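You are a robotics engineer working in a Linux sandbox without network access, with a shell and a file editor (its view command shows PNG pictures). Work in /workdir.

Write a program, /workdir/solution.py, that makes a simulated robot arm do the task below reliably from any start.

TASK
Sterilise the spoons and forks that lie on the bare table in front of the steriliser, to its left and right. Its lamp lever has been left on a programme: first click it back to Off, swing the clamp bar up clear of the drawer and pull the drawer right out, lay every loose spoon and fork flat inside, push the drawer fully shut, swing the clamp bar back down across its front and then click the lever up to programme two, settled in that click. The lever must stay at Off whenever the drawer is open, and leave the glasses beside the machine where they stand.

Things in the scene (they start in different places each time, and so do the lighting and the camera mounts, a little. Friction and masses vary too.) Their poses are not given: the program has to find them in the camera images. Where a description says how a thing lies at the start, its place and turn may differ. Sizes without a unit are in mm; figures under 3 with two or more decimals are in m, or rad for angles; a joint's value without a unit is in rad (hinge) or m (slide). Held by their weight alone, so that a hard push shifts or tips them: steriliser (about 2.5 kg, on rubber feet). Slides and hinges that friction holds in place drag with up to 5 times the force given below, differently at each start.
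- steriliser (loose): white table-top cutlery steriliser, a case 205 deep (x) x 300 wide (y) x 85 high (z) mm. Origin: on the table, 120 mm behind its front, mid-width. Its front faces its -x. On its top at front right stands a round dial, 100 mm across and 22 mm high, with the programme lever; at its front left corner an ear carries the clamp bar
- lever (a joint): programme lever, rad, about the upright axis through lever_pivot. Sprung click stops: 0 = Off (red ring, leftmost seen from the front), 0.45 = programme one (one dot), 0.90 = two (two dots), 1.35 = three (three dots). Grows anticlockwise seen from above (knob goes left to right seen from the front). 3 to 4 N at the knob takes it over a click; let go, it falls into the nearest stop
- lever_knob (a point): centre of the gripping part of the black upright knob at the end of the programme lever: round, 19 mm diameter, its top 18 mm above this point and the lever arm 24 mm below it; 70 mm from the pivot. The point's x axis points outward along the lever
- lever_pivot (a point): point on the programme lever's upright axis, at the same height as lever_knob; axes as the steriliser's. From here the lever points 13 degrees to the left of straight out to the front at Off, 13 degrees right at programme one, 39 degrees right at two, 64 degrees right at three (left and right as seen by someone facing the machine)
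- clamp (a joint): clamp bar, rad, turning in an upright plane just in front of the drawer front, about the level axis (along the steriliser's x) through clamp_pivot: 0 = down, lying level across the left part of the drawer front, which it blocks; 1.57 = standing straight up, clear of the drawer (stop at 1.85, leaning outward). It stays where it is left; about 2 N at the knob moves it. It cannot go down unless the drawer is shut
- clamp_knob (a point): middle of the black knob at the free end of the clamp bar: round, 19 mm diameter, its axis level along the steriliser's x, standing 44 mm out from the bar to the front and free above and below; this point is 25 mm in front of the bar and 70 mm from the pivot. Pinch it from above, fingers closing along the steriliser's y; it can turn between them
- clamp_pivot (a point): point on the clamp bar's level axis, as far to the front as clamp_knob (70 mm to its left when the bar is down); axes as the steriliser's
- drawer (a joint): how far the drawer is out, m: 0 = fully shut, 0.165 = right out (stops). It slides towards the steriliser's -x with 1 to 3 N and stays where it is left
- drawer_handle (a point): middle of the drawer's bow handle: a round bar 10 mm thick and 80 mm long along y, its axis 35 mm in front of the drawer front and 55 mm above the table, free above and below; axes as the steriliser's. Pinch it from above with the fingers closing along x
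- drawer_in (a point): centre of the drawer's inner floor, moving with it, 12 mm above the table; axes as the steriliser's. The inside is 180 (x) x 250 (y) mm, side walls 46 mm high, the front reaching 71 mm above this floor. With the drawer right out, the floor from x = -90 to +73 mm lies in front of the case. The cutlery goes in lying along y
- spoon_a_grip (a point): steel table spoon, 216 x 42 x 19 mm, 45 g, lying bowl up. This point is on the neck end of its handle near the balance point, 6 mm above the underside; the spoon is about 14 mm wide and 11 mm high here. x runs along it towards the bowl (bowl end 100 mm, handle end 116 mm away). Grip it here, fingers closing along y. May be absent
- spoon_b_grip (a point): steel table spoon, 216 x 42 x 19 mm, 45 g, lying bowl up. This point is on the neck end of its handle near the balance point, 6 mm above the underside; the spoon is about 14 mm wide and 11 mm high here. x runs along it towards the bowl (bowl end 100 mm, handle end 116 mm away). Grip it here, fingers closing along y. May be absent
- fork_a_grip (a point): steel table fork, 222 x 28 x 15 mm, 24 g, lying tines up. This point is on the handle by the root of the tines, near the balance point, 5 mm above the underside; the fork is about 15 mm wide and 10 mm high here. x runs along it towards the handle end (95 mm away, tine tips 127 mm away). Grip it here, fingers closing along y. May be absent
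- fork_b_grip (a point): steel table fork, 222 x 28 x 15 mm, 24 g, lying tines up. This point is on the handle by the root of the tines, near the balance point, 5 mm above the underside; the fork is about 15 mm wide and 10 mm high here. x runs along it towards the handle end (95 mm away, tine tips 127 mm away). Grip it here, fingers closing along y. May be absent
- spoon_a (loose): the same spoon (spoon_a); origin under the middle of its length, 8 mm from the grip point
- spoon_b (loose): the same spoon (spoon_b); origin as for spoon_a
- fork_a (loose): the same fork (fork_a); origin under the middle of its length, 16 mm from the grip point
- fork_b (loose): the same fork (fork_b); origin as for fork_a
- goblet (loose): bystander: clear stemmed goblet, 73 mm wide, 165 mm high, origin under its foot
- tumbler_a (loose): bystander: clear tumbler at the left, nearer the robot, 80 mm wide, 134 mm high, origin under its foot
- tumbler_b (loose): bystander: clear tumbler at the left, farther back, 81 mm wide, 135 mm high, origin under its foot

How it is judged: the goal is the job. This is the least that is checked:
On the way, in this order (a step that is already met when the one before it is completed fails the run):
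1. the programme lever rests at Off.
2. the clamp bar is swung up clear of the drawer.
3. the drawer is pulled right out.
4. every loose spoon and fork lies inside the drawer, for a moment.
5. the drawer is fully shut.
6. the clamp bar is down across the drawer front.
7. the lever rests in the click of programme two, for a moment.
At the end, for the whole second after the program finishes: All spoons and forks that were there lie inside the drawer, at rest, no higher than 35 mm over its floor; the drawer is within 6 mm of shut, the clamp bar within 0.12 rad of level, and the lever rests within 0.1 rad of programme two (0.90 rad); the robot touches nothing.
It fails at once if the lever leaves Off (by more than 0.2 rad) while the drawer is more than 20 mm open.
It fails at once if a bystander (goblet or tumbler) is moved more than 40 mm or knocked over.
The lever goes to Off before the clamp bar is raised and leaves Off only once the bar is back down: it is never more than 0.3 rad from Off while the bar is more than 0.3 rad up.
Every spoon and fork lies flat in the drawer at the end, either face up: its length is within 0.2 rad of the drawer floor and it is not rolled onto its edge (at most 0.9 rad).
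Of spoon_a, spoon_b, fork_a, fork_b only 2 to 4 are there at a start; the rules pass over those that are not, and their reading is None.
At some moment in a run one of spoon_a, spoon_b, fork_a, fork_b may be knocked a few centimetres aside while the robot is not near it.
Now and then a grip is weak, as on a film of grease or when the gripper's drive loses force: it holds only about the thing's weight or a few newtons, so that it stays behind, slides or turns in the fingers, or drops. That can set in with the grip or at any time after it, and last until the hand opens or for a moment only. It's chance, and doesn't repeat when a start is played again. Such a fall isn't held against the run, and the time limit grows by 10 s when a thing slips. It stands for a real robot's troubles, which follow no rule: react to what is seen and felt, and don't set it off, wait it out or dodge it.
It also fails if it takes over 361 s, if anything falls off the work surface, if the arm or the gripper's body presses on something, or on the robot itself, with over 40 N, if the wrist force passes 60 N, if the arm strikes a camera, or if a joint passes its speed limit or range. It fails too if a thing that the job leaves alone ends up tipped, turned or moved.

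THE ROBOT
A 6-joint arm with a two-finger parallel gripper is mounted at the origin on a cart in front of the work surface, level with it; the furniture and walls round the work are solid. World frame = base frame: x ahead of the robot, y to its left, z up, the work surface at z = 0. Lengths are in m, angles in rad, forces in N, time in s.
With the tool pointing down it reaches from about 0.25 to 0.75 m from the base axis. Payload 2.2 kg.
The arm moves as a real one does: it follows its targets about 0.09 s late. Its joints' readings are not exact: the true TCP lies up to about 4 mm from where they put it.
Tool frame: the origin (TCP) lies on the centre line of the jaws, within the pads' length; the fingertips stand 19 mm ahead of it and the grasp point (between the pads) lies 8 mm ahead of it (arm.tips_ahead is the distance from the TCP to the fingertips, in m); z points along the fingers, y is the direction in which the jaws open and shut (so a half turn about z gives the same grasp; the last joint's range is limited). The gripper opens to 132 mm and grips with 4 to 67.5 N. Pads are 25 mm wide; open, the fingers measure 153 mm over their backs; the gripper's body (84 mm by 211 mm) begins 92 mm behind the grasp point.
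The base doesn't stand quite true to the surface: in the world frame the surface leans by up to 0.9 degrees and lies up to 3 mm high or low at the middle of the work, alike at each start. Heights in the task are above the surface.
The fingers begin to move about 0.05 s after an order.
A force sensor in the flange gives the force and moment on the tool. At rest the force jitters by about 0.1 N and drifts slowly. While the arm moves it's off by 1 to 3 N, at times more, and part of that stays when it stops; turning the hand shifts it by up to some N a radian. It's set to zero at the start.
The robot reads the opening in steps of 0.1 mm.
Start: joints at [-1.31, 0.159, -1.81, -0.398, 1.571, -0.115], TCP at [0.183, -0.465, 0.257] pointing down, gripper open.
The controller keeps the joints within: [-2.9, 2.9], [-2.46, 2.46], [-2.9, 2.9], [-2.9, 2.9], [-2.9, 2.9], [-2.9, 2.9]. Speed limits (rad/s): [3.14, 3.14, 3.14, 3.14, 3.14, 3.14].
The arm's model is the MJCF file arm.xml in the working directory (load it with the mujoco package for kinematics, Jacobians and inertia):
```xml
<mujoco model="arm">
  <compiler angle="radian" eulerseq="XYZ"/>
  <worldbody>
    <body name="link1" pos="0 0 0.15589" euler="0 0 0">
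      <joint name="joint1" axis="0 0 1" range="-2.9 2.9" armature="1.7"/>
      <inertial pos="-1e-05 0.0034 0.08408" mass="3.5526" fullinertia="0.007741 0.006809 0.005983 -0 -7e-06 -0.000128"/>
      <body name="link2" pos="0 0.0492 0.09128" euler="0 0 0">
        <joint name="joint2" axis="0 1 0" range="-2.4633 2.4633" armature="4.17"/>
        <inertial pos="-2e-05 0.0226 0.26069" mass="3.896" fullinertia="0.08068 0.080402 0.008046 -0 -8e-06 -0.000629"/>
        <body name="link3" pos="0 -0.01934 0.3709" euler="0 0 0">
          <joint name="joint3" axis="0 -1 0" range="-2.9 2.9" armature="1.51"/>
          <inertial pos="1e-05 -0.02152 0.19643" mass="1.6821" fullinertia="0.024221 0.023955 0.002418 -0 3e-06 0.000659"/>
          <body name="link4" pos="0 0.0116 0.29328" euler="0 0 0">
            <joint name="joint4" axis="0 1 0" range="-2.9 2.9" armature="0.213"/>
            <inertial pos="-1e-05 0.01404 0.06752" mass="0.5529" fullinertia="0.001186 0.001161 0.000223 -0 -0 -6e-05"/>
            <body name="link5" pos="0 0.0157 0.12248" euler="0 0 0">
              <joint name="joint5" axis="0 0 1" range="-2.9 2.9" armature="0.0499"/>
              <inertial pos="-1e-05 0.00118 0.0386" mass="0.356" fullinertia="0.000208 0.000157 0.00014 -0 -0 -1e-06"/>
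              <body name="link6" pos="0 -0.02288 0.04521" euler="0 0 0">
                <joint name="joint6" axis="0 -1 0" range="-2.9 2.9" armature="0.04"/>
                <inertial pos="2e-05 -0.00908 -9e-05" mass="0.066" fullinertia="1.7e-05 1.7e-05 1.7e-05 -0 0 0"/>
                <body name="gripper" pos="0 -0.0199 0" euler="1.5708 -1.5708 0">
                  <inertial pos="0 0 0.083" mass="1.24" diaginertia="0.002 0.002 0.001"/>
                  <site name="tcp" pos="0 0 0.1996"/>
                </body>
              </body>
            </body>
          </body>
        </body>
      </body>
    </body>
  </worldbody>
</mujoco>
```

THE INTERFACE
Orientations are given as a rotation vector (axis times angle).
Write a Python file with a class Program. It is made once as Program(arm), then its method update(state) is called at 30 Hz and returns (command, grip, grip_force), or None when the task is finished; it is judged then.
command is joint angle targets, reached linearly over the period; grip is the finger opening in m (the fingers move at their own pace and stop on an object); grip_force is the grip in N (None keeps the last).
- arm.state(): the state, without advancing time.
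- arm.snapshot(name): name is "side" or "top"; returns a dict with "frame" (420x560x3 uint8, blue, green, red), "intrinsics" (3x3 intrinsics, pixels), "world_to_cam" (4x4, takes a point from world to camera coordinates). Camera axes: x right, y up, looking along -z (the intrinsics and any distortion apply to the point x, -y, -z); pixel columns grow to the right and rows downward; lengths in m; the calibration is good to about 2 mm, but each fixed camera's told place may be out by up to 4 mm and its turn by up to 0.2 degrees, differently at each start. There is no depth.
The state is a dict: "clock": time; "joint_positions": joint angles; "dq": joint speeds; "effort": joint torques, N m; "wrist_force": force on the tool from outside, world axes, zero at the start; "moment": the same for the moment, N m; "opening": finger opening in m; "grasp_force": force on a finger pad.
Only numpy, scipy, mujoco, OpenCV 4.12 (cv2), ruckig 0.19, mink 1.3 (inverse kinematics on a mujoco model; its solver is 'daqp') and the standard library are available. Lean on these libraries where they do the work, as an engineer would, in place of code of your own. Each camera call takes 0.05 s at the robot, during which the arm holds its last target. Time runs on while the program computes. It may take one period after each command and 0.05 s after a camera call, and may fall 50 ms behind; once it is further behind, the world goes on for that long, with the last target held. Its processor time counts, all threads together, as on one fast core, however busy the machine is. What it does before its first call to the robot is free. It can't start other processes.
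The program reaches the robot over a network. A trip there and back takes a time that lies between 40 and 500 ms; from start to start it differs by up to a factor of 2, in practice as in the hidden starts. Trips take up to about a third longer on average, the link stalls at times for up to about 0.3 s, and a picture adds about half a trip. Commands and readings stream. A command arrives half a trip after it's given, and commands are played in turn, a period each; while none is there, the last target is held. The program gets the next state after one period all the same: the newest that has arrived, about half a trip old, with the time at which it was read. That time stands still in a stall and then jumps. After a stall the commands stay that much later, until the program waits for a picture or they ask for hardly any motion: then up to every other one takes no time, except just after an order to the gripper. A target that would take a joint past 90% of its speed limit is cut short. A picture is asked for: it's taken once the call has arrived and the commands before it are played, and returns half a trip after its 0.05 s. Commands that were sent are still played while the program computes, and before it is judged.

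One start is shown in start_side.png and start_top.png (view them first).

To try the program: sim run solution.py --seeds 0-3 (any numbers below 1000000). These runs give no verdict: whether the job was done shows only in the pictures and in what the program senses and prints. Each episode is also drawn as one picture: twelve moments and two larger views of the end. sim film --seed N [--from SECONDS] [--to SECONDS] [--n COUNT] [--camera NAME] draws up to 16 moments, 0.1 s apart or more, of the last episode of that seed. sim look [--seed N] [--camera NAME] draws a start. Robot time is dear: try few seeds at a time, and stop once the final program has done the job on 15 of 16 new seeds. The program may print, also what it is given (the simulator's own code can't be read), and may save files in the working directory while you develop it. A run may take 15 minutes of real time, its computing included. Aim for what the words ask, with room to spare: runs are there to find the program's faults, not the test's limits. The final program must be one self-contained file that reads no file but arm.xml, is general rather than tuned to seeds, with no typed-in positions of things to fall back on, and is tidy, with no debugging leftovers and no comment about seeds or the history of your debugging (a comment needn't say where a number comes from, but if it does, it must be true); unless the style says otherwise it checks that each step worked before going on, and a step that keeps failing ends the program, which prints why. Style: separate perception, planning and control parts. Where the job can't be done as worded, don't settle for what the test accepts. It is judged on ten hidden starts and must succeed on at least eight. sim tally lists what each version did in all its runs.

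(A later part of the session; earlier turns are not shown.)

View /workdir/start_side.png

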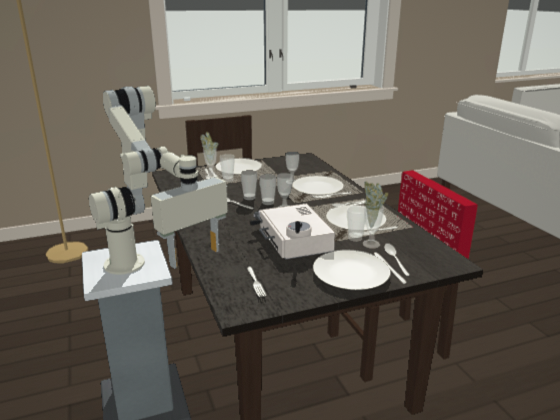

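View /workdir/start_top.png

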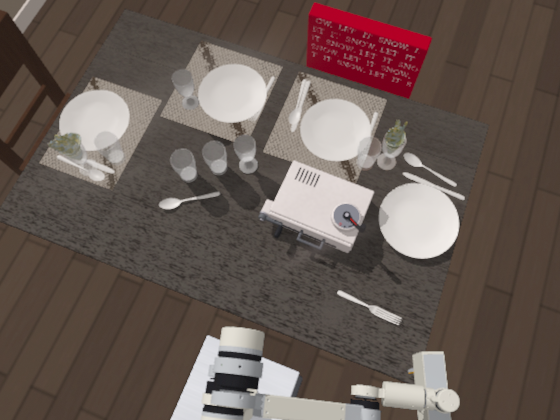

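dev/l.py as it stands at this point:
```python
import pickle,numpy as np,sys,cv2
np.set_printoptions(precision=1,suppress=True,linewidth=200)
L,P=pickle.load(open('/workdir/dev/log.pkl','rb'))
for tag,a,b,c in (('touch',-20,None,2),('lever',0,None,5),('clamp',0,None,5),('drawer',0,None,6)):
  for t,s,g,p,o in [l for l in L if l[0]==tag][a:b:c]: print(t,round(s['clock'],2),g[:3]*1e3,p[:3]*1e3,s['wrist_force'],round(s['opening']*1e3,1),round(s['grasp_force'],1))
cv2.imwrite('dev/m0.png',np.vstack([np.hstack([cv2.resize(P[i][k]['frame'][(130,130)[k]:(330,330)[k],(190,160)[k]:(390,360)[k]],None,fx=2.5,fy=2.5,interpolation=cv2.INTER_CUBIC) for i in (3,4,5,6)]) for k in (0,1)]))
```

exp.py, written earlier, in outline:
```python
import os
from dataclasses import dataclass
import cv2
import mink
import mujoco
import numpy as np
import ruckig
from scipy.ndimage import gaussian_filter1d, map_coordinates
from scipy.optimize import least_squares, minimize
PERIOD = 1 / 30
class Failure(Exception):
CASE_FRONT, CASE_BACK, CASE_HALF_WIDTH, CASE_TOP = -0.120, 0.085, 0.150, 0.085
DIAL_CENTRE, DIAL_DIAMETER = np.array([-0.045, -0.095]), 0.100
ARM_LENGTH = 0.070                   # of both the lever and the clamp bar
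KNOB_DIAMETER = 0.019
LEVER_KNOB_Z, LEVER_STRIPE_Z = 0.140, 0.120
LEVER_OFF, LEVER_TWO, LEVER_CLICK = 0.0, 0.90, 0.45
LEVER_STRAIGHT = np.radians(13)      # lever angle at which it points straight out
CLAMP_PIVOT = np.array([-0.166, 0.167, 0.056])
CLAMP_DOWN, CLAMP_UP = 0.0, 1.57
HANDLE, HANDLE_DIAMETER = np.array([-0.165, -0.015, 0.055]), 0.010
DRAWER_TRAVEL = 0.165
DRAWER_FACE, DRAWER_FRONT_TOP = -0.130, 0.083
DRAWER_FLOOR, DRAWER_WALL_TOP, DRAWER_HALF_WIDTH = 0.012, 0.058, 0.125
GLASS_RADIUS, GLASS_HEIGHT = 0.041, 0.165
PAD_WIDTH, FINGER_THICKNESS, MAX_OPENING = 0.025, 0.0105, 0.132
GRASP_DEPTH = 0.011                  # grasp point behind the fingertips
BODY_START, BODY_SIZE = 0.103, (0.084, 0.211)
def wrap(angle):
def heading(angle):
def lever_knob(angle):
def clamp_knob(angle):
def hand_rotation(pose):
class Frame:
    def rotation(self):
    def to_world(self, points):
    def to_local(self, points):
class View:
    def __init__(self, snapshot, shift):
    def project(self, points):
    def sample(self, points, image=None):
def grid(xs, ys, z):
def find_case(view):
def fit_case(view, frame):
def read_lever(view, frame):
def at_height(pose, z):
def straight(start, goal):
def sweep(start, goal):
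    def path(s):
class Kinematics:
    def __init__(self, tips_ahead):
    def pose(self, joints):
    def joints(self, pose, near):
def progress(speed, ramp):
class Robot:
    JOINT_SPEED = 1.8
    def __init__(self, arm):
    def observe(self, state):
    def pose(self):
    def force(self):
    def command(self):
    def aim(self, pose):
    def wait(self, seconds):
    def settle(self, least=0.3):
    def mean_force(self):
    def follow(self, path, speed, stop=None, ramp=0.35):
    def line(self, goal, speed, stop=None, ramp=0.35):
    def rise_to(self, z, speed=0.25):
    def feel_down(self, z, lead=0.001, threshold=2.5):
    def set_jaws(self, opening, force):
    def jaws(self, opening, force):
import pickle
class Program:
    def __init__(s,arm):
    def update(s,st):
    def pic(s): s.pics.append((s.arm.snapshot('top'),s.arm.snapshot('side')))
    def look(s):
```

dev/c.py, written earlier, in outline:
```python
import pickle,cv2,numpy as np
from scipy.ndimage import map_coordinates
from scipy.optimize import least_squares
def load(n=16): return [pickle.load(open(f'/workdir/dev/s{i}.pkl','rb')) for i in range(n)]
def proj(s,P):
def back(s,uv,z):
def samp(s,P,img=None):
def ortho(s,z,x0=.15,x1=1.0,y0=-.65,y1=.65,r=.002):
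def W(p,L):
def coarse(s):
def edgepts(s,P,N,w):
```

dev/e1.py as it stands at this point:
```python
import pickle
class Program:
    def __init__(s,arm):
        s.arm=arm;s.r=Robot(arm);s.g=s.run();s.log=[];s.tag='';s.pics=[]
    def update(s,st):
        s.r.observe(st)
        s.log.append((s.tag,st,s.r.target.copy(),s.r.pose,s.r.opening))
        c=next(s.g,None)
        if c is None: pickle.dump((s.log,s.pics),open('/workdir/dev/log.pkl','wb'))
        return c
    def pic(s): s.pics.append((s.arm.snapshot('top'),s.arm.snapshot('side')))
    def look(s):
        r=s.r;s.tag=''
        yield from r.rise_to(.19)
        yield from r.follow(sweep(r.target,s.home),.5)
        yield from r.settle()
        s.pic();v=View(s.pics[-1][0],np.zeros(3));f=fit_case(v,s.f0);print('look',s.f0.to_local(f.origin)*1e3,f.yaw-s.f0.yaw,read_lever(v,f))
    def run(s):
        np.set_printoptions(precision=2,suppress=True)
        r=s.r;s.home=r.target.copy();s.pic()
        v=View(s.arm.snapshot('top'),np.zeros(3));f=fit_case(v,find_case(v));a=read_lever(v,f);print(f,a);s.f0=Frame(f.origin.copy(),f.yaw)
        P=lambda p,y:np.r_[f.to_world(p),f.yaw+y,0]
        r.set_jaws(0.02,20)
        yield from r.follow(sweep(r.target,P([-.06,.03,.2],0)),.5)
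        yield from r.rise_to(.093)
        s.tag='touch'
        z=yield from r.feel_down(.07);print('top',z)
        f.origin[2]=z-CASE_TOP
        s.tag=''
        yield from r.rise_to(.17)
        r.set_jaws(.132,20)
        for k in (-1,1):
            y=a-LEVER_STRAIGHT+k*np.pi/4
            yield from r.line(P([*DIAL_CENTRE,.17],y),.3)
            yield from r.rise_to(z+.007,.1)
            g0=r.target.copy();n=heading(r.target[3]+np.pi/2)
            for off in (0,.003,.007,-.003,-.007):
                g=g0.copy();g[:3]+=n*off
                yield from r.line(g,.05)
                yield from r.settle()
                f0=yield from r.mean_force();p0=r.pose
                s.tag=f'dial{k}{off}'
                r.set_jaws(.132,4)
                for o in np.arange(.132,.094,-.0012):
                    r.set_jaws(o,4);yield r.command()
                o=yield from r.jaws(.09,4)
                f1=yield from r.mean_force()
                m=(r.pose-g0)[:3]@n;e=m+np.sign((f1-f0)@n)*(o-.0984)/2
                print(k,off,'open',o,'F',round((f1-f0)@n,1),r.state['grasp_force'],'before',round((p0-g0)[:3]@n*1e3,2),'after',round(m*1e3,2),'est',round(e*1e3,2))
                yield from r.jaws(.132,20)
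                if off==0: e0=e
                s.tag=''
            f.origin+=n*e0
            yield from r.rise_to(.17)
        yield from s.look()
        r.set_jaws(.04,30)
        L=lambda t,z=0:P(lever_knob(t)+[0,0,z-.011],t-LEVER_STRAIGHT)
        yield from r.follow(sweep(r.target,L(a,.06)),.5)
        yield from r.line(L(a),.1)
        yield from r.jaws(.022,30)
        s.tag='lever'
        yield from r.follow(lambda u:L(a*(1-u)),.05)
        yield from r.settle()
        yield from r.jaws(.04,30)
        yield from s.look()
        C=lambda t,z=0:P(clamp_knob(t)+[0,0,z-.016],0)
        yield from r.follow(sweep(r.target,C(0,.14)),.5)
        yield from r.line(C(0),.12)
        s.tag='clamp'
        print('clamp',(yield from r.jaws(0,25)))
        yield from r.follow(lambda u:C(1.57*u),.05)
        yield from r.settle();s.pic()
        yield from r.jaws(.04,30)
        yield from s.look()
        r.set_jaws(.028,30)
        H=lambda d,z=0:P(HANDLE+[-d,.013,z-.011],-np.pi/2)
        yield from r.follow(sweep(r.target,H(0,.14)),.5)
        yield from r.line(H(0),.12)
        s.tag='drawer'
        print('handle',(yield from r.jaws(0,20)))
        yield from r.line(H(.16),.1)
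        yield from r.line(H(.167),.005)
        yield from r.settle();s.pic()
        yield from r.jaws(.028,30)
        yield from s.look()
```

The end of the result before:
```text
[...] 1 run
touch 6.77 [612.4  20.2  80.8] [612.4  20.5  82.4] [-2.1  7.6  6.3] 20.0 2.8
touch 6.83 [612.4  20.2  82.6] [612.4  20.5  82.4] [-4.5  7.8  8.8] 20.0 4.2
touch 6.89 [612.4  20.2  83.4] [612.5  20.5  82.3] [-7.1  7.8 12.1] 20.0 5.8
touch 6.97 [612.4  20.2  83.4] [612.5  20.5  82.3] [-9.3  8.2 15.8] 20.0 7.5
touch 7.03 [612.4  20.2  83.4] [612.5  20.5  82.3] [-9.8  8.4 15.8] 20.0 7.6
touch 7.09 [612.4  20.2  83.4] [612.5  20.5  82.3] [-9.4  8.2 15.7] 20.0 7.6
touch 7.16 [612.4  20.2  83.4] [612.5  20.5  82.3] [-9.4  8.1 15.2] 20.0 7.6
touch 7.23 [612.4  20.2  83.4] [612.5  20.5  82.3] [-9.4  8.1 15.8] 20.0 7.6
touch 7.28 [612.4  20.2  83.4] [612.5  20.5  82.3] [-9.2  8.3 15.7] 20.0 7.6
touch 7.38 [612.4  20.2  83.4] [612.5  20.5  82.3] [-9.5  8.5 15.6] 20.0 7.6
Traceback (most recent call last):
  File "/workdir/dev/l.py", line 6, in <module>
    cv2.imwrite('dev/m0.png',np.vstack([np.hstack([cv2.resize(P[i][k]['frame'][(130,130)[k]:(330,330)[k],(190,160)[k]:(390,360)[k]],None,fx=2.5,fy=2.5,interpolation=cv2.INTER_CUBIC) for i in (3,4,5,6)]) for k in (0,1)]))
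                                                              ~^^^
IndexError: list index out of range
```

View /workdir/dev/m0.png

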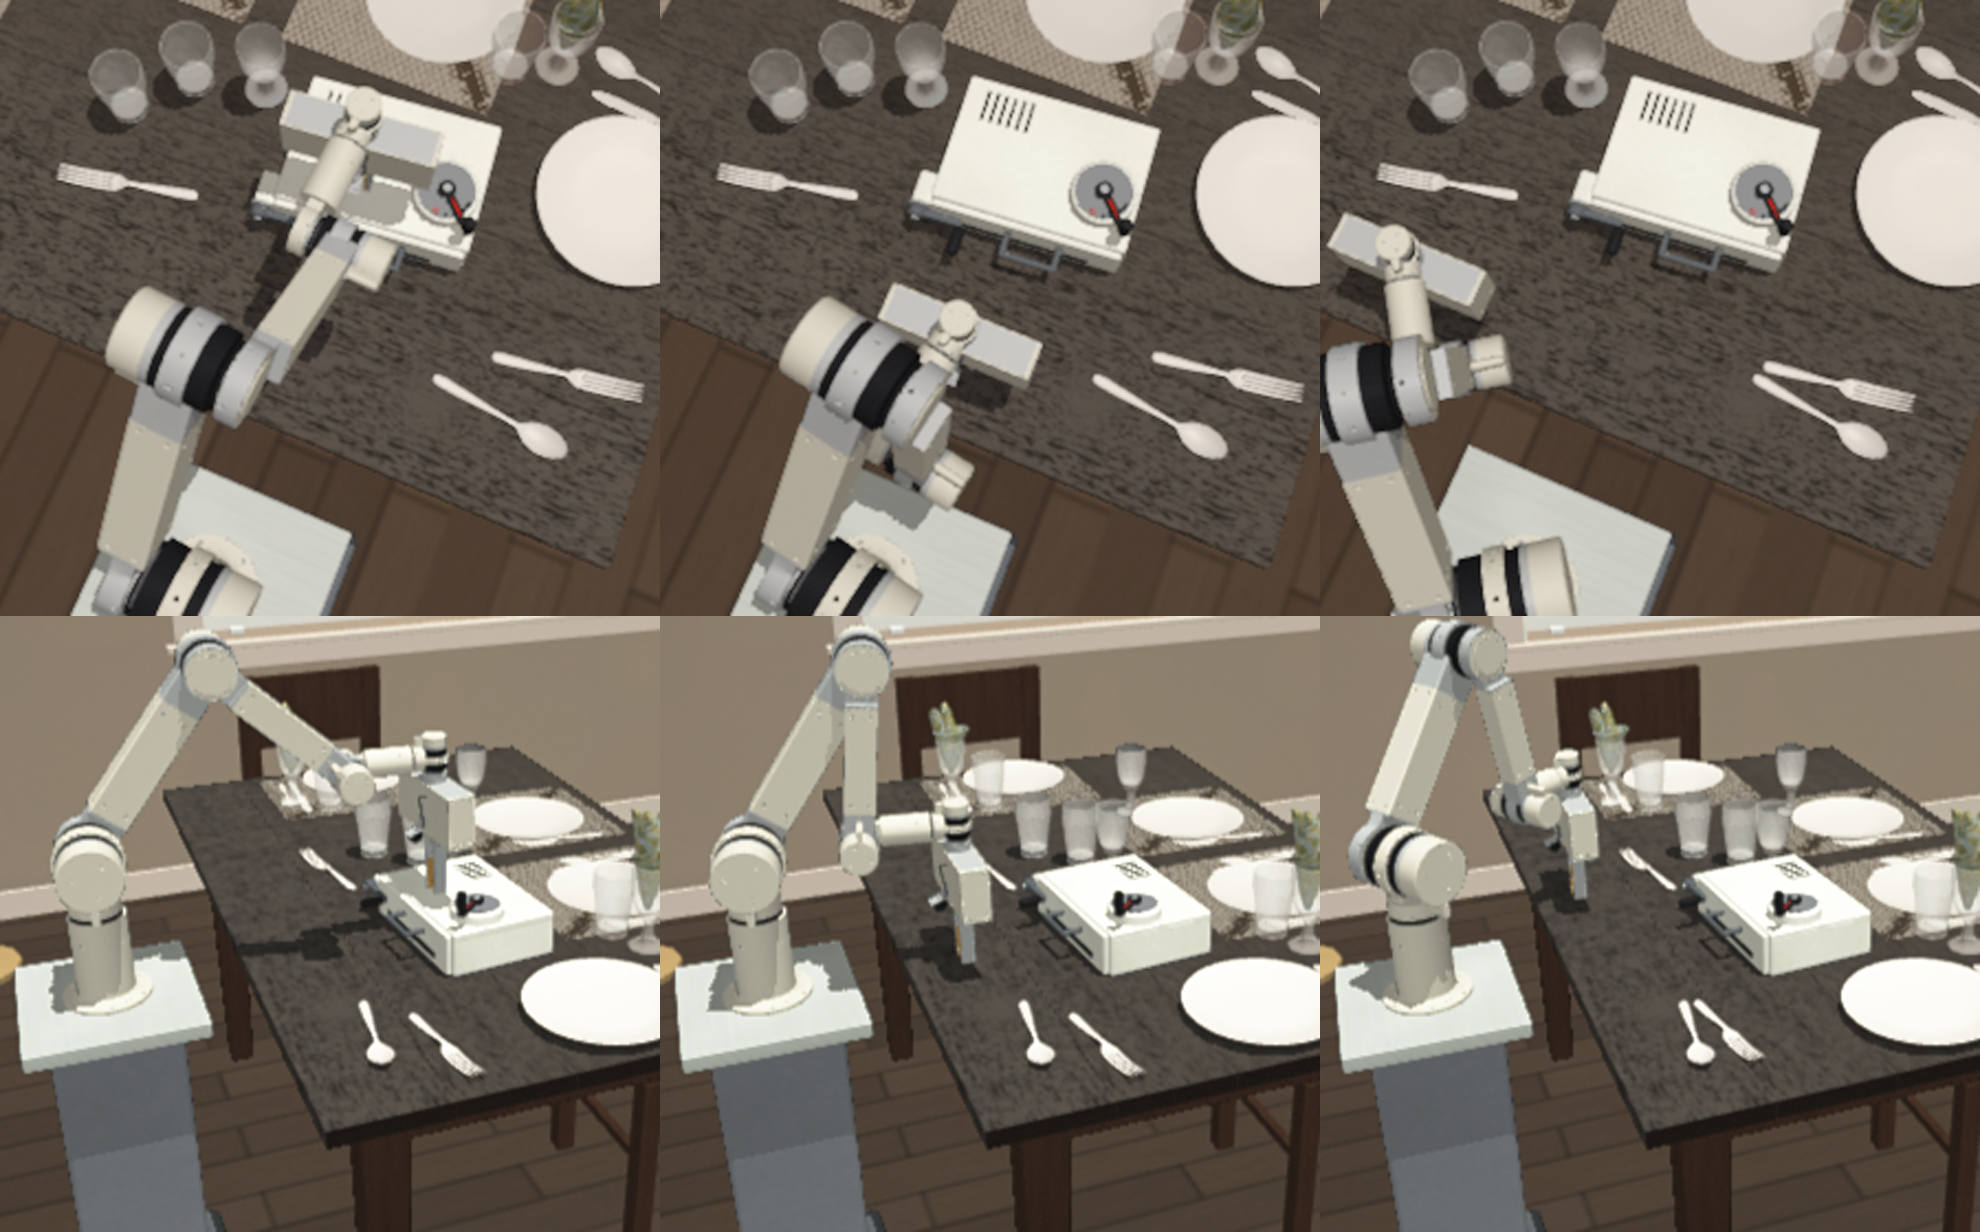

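```bash
cd /workdir; sim film --seed 14 --from 61 --to 69 --n 9 --camera top
```

View /workdir/pics/film_18_14.png

```text
picture: /workdir/pics/part_0_14.png
```

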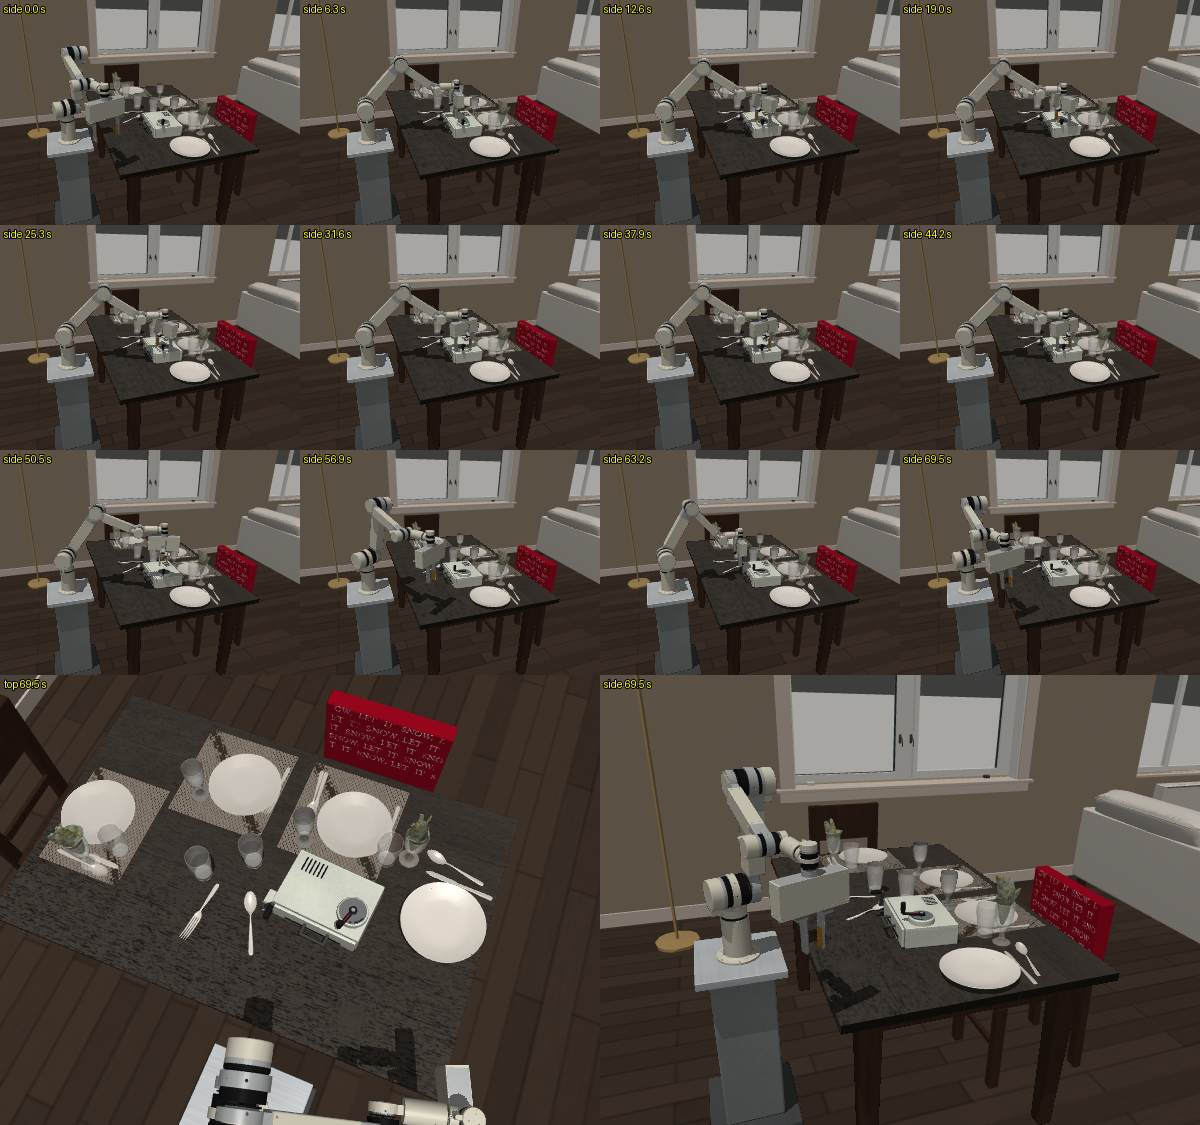

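View /workdir/pics/part_0_14.png

```bash
cd /workdir/dev; python - <<'E'
s=open('e1.py').read()
s=s.replace("        c=next(s.g,None)\n","        try: c=next(s.g,None)\n        except Failure as e: print(e);c=None\n")
s=s.replace("(0,.003,.007,-.003,-.007)","((0,.005,-.005) if k<0 else (0,))").replace("yield from r.jaws(.132,20)","yield from r.jaws(.132,4)")
s=s.replace("f=fit_case(v,s.f0)","f=fit_case(v,find_case(v))").replace("yield from r.jaws(0,25)","yield from r.jaws(0,12)").replace("yield from r.jaws(.04,30)","yield from r.jaws(.04,r.grip_force)").replace("yield from r.jaws(.028,30)","yield from r.jaws(.028,r.grip_force)")
open('e1.py','w').write(s)
E
cat p0_head.py p1_perc.py p2_plan.py p3_ctrl.py e1.py > ../exp.py; cd ..; sim run exp.py --seeds 14; python dev/l.py; cp dev/log.pkl dev/log14.pkl
```

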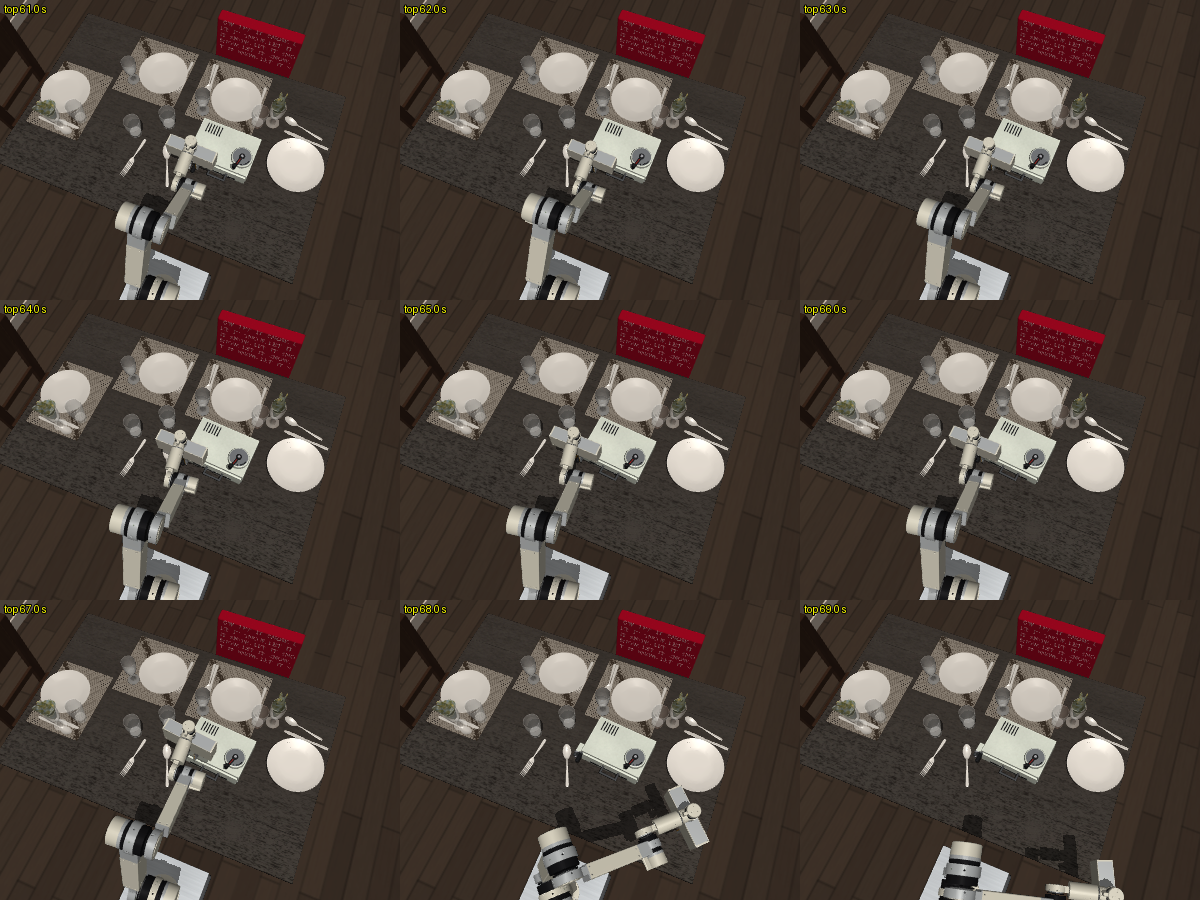

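```text
seed 14: ran (51.05 s, 0.18 s of it while the program computed)
  peaks (forces smoothed over 0.04 s; joint_speed as a share of its limit): {'wrist_N': 12.85, 'joint_speed': 0.57}
  printed:
    Frame(origin=array([ 0.71, -0.02,  0.  ]), yaw=np.float64(-0.032041261981435594)) 1.368674564497402
    top 0.0822628639390923
    -1 0 open 0.099082 F -5.9 3.878596153044782 before -0.01 after -2.19 est -2.54
    -1 0.005 open 0.112136 F -8.1 3.846982253162423 before 4.95 after 4.42 est -2.45
    -1 -0.005 open 0.101864 F 7.3 4.090050250888453 before -4.91 after -4.01 est -2.28
    1 0 open 0.098975 F 0.8 3.9960508925105387 before 0.08 after 0.05 est 0.34
    look [-1.16  0.69  0.  ] -0.005085183325386246 1.3666550230044758
    look [-1.12  0.7   0.  ] -0.004890653789096831 -0.049767361697715486
    clamp 0.018618
    the steriliser's outline does not fit the picture
seed 14 drawn, picture: /workdir/pics/film_19_14.png
1 run
touch 5.63 [654.4  14.6  83.6] [654.4  14.4  84.7] [ 1.   0.1 -0.9] 20.0 0.0
touch 5.7 [654.4  14.6  83.2] [654.4  14.4  84.3] [ 0.9 -0.2 -0.7] 20.0 0.0
touch 5.76 [654.4  14.6  82.8] [654.4  14.4  83.9] [1.4 0.1 0. ] 20.0 0.0
touch 5.83 [654.4  14.6  82.4] [654.4  14.4  83.5] [ 0.9 -0.4 -0.3] 20.0 0.0
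touch 5.9 [654.4  14.6  82. ] [654.4  14.4  83.1] [ 1.  -0.2 -0.8] 20.0 0.0
touch 5.97 [654.4  14.6  81.6] [654.4  14.4  82.7] [ 1.1 -0.1  0.1] 20.0 0.0
touch 6.03 [654.4  14.6  81.2] [654.4  14.4  82.3] [ 1.  -0.6  0.3] 20.0 0.2
touch 6.1 [654.4  14.6  81.2] [654.5  14.4  82.2] [-2.5  0.1  5.1] 20.0 2.5
touch 6.17 [654.4  14.6  83.6] [654.5  14.4  82.2] [-4.9  0.3  7.7] 20.0 4.0
touch 6.22 [654.4  14.6  86.1] [654.5  14.4  82.2] [-6.8  0.2 10.1] 20.0 5.0
lever 31.93 [ 634.7 -176.   126.3] [ 634.7 -175.9  125.9] [0.5 1.7 0.4] 22.0 0.4
lever 32.08 [ 632.7 -174.9  126.3] [ 634.7 -175.9  125.9] [-0.1  1.7  0.5] 22.0 0.4
lever 32.24 [ 626.5 -171.1  126.3] [ 633.7 -175.5  124.5] [ 1.6  0.3 -0.3] 22.0 0.0
lever 32.42 [ 619.9 -166.1  126.3] [ 628.5 -172.7  122.4] [ 5.1 -0.3 -1.3] 22.0 2.2
lever 32.58 [ 613.9 -160.2  126.3] [ 621.4 -167.8  122.4] [2.4 0.6 0.2] 22.0 1.1
lever 32.76 [ 608.7 -153.7  126.3] [ 614.5 -161.5  122.1] [ 0.4  1.7 -0.5] 22.0 0.0
lever 32.92 [ 604.3 -146.6  126.3] [ 608.9 -154.7  121.9] [ 2.   0.3 -0.6] 22.0 0.0
lever 33.08 [ 600.8 -139.1  126.3] [ 605.1 -148.8  122. ] [ 5.6 -0.4 -3.4] 22.0 1.8
lever 33.26 [ 598.2 -131.2  126.3] [ 600.9 -140.9  122. ] [ 2.9 -0.6 -1.1] 22.0 0.8
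lever 33.41 [ 596.6 -123.   126.3] [ 598.1 -133.6  122. ] [ 0.   0.1 -0.2] 22.0 0.0
lever 33.59 [ 595.9 -114.7  126.3] [ 596.  -124.4  122. ] [-0.4 -0.1 -0.5] 22.0 0.0
lever 33.75 [ 596.2 -106.4  126.3] [ 595.4 -118.1  122.2] [ 3.4 -3.  -3.3] 22.0 1.7
lever 33.91 [597.4 -98.7 126.3] [ 595.2 -110.   122.2] [ 1.6 -2.6 -0.9] 22.0 0.8
lever 34.09 [598.2 -95.4 126.3] [ 596.2 -100.3  122.1] [ 2.4  2.4 -0.2] 22.0 1.5
lever 34.25 [598.2 -95.4 126.3] [596.9 -95.5 122.1] [ 0.9  0.4 -0.9] 22.0 0.0
lever 34.33 [598.2 -95.4 126.3] [597.  -95.2 122.4] [ 0.8  0.3 -0.6] 22.0 0.0
lever 34.59 [598.2 -95.4 126.3] [597.6 -95.3 125.1] [ 1.3  0.  -0.1] 22.0 0.0
lever 34.76 [598.2 -95.4 126.3] [597.7 -95.3 125.6] [ 1.7 -0.5 -0.4] 22.0 0.0
lever 34.92 [598.2 -95.4 126.3] [597.8 -95.2 125.7] [ 1.3 -0.3 -0.4] 38.2 0.0
lever 35.09 [598.2 -95.4 126.3] [597.8 -95.1 125.8] [ 1.1 -0.4 -0.7] 39.9 0.0
clamp 41.72 [551.1  82.5  37.3] [552.2  81.4  40.8] [ 0.9 -0.2 -1.4] 40.0 0.0
clamp 41.88 [551.1  82.5  37.3] [551.6  81.9  37.4] [ 0.5  0.2 -0.1] 36.8 0.0
clamp 42.05 [551.1  82.5  37.3] [551.6  82.1  37.4] [ 1.6 -1.7  0.3] 18.6 12.0
clamp 42.22 [551.1  82.5  37.3] [551.6  82.1  37.4] [ 2.  -1.8  0.6] 18.6 12.0
clamp 42.38 [551.1  82.5  38.6] [551.6  82.1  37.4] [ 2.  -2.2  1.2] 18.6 12.0
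clamp 42.55 [551.1  82.9  45. ] [551.5  82.2  37.4] [ 2.  -2.3  1.4] 18.6 12.0
clamp 42.71 [551.1  84.3  53.2] [549.   82.2  38.9] [ 5.8 -1.2 -9.2] 18.6 12.0
clamp 42.88 [551.2  86.7  61.1] [546.5  83.1  45.5] [ 7.2 -4.3 -8.9] 18.6 12.0
clamp 43.04 [551.3  90.   68.7] [546.4  84.3  52.8] [ 4.4 -7.2 -8.1] 18.5 12.0
clamp 43.22 [551.5  94.1  75.9] [546.2  87.3  60.5] [ 4.  -7.5 -7.8] 18.5 12.0
clamp 43.38 [551.6  99.   82.5] [546.1  91.   67.2] [ 3.5 -6.3 -7.7] 18.5 12.0
clamp 43.55 [551.8 104.8  88.5] [546.3  95.8  74.2] [ 3.1 -7.1 -5.4] 18.6 12.0
clamp 43.72 [552.  111.1  93.7] [546.7 101.2  80.4] [ 2.5 -7.5 -6.1] 18.6 12.0
clamp 43.88 [552.2 118.1  98.2] [547.1 107.3  85.8] [ 2.8 -7.5 -5.4] 18.7 12.0
clamp 44.05 [552.5 125.5 101.9] [547.6 114.   90.5] [ 1.8 -8.1 -4.4] 18.8 12.0
clamp 44.22 [552.7 133.3 104.6] [548.2 121.   94.5] [ 2.7 -8.6 -4.4] 18.8 12.0
clamp 44.38 [553.  141.4 106.4] [548.9 128.4  97.7] [ 2.4 -8.6 -2.6] 19.0 12.0
clamp 44.54 [553.2 149.1 107.2] [549.5 135.8 100.1] [ 2.9 -9.  -2.1] 19.2 12.1
clamp 44.68 [553.3 152.3 107.3] [550.2 142.5 102.3] [  2.8 -10.2  -1.9] 19.3 12.1
clamp 44.88 [553.3 152.4 107.3] [550.9 147.9 104.1] [ 2.5 -9.5 -0.6] 19.4 12.1
clamp 45.05 [553.3 152.4 107.3] [550.9 148.2 104.2] [  1.7 -10.1   0.7] 19.4 12.0
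clamp 45.61 [553.3 152.4 107.3] [550.9 148.2 104.2] [ 1.7 -9.7  0.4] 19.4 12.0
clamp 45.77 [553.3 152.4 107.3] [550.4 150.7 104.2] [1.  1.3 0.1] 29.0 0.0
clamp 45.94 [553.3 152.4 107.3] [551.3 153.2 105.6] [0.7 0.4 0.4] 39.7 0.0
clamp 46.11 [553.3 152.4 107.3] [552.3 153.6 106.6] [ 0.8  0.6 -0.5] 40.0 0.0
Traceback (most recent call last):
  File "/workdir/dev/l.py", line 6, in <module>
    cv2.imwrite('dev/m0.png',np.vstack([np.hstack([cv2.resize(P[i][k]['frame'][(130,130)[k]:(330,330)[k],(190,160)[k]:(390,360)[k]],None,fx=2.5,fy=2.5,interpolation=cv2.INTER_CUBIC) for i in (3,4,5,6)]) for k in (0,1)]))
                                                              ~^^^
IndexError: list index out of range
```

```bash
cd /workdir; cat > dev/t.py <<'E'
import sys;sys.path.insert(0,'/workdir')
from exp import *
import pickle
np.set_printoptions(precision=1,suppress=True,linewidth=200)
L,P=pickle.load(open('/workdir/dev/log14.pkl','rb'))
k=Kinematics(.019);q=L[0][1]['joint_positions'];Q=[]
for l in L: q=k.joints(l[2],q);Q.append(q)
Q=np.array(Q);M=np.array([l[1]['joint_positions'] for l in L]);V=np.gradient(Q,axis=0)*30
for lag in range(3,9): print(lag,np.abs(Q[:120-lag]-M[lag:120]).mean()*1e3)
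im=np.full((1200,1800,3),255,np.uint8);lag=5
a,b=0,len(L)-lag
for j in range(4):
    y0=150+300*j;cv2.line(im,(0,y0),(1800,y0),(180,180,180))
    x=np.linspace(0,1800,b-a)
    for y,c in (((Q[a:b,j]-M[a+lag:b+lag,j])*8e3,(0,0,255)),(np.tanh(V[a:b,j]/.2)*100,(255,0,0))):
        cv2.polylines(im,[np.c_[x,y0-np.clip(y,-145,145)].astype(np.int32)],False,c)
cv2.imwrite('dev/m0.png',im)
v=View(P[-1][0],np.zeros(3));v0=View(P[0][0],np.zeros(3))
print(find_case(v0),find_case(v))
cv2.imwrite('dev/m1.png',np.vstack([np.hstack([cv2.resize(P[i][k]['frame'][(130,130)[k]:(290,290)[k],(220,220)[k]:(380,380)[k]],None,fx=3.5,fy=3.5,interpolation=cv2.INTER_CUBIC) for i in (2,3,4)]) for k in (0,1)]))
E
python dev/t.py
```

View /workdir/dev/m0.png

View /workdir/dev/m1.png

```text
3 14.444860116449044
4 10.3715871921977
5 6.229049570953582
6 2.3966540685551374
7 3.181768829043864
8 7.231410635306801
Frame(origin=array([ 0.7, -0. ,  0. ]), yaw=np.float64(-0.03999999999999948)) Frame(origin=array([ 0.8, -0.4,  0. ]), yaw=np.float64(5.551115123125783e-16))
```

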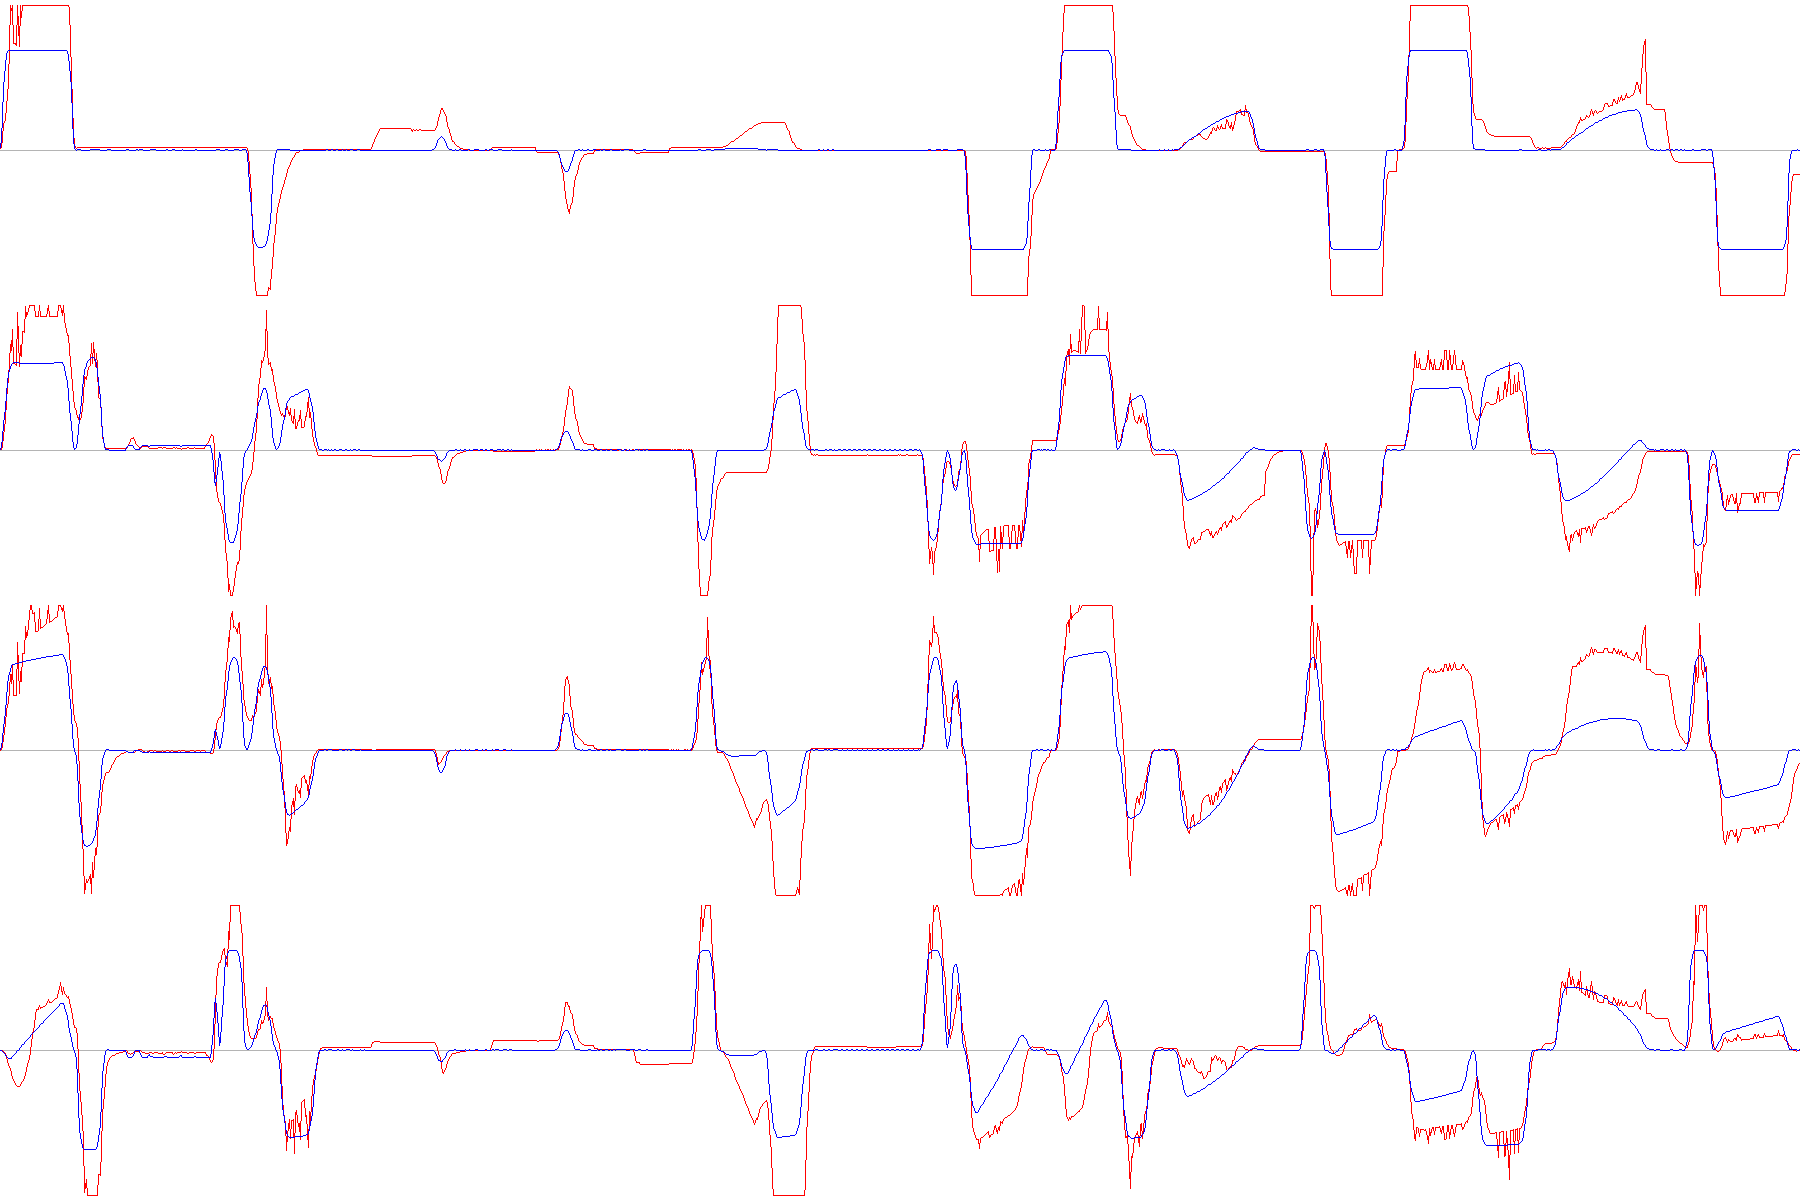

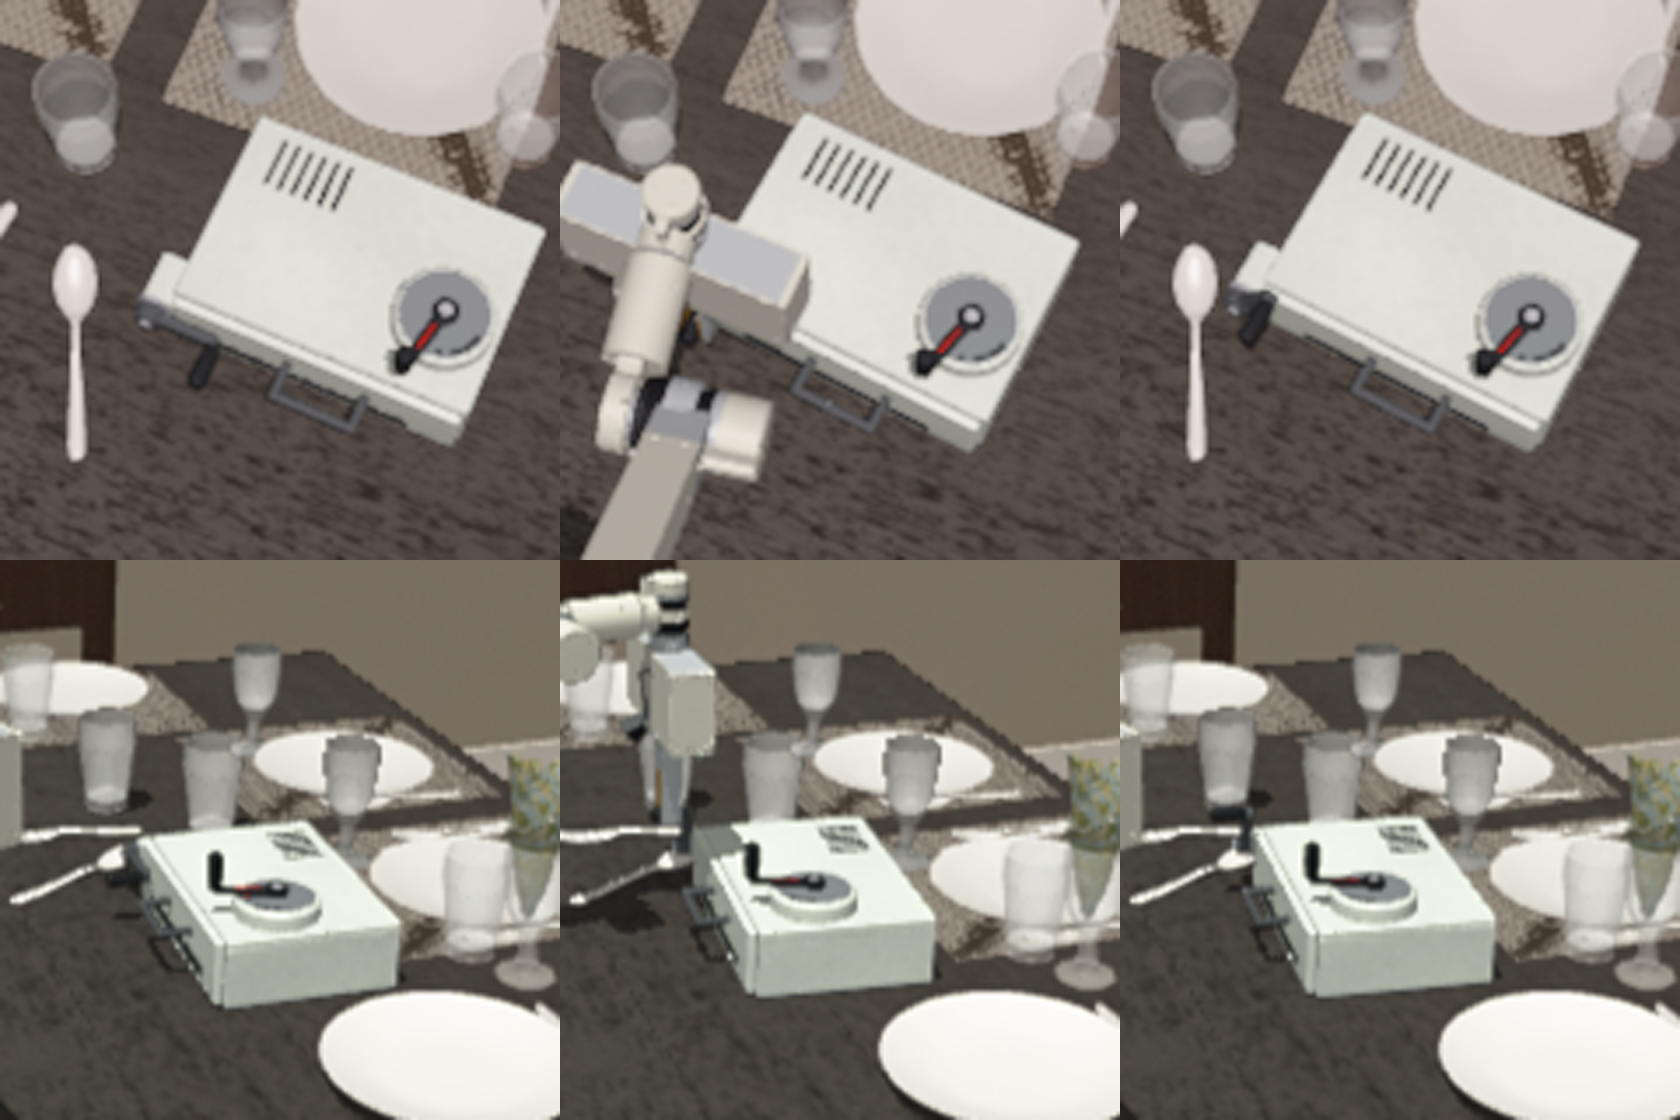

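```bash
cd /workdir/dev; cat > v3.py <<'E'
from c import *
D=load();acc={'s':[],'f':[]}
for d in D:
    s=d['top'];o=ortho(s,.008,.25,.68,-.52,.62).min(2)
    n,lab,st,_=cv2.connectedComponentsWithStats(cv2.morphologyEx((o>140).astype(np.uint8),cv2.MORPH_CLOSE,np.ones((3,3))))
    for i in range(1,n):
        if not 500<st[i,4]<1400: continue
        r,c=np.nonzero(lab==i);p=np.c_[.68-r*.002,.62-c*.002];m=p.mean(0)
        u=np.linalg.svd(p-m,full_matrices=False)[2][0];t=(p-m)@u
        if not .2<np.ptp(t)<.235: continue
        if (t.max()+t.min())>0: u=-u;t=-t
        w=np.ptp((p-m)@[-u[1],u[0]]);c0=m+u*(t.max()+t.min())/2
        X,Y=np.meshgrid(np.arange(-.13,.13,.0005),np.arange(-.03,.03,.0005))
        im=samp(s,W([*c0,np.arctan2(u[1],u[0])],np.stack([X,Y,X*0+.008],-1))).mean(2)
        bg=np.median(im[:8]);acc['s' if w>.034 else 'f'].append((im-bg)/(np.percentile(im,97)-bg))
o=[]
for k in acc:
    m=np.mean(acc[k],0);o.append(m);print(k,len(acc[k]))
    print([(int(x/2-130),round((m[:,x]>m[:,x].max()/2).sum()/2),round(m[:,x].max(),2)) for x in range(30,500,16)])
cv2.imwrite('m0.png',cv2.resize(np.clip(np.vstack(o)*230,0,255).astype(np.uint8),None,fx=2,fy=2))
E
python v3.py | sed 's/np.float64//g'
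```

View /workdir/dev/m0.png

```text
s 19
[(-115, 13, (0.05)), (-107, 12, (0.78)), (-99, 16, (0.99)), (-91, 16, (0.98)), (-83, 16, (0.98)), (-75, 16, (1.01)), (-67, 16, (1.01)), (-59, 14, (1.01)), (-51, 14, (1.02)), (-43, 12, (1.02)), (-35, 12, (1.01)), (-27, 11, (1.01)), (-19, 10, (0.99)), (-11, 10, (1.0)), (-3, 8, (0.97)), (5, 8, (0.95)), (13, 8, (0.91)), (21, 8, (0.92)), (29, 9, (0.9)), (37, 18, (0.9)), (45, 30, (0.95)), (53, 36, (0.98)), (61, 40, (0.99)), (69, 42, (1.0)), (77, 42, (1.0)), (85, 39, (0.97)), (93, 34, (0.94)), (101, 25, (0.89)), (109, 12, (0.43)), (117, 4, (0.0))]
f 24
[(-115, 6, (0.01)), (-107, 14, (0.9)), (-99, 16, (1.02)), (-91, 16, (1.02)), (-83, 16, (1.02)), (-75, 16, (1.02)), (-67, 16, (1.02)), (-59, 14, (1.02)), (-51, 14, (1.03)), (-43, 12, (1.03)), (-35, 12, (1.01)), (-27, 10, (1.0)), (-19, 9, (0.98)), (-11, 8, (0.94)), (-3, 8, (0.92)), (5, 14, (0.97)), (13, 24, (0.99)), (21, 28, (1.01)), (29, 30, (0.89)), (37, 30, (0.88)), (45, 30, (0.9)), (53, 30, (0.89)), (61, 30, (0.88)), (69, 30, (0.87)), (77, 30, (0.86)), (85, 29, (0.83)), (93, 28, (0.79)), (101, 28, (0.69)), (109, 28, (0.44)), (117, 4, (0.0))]
```

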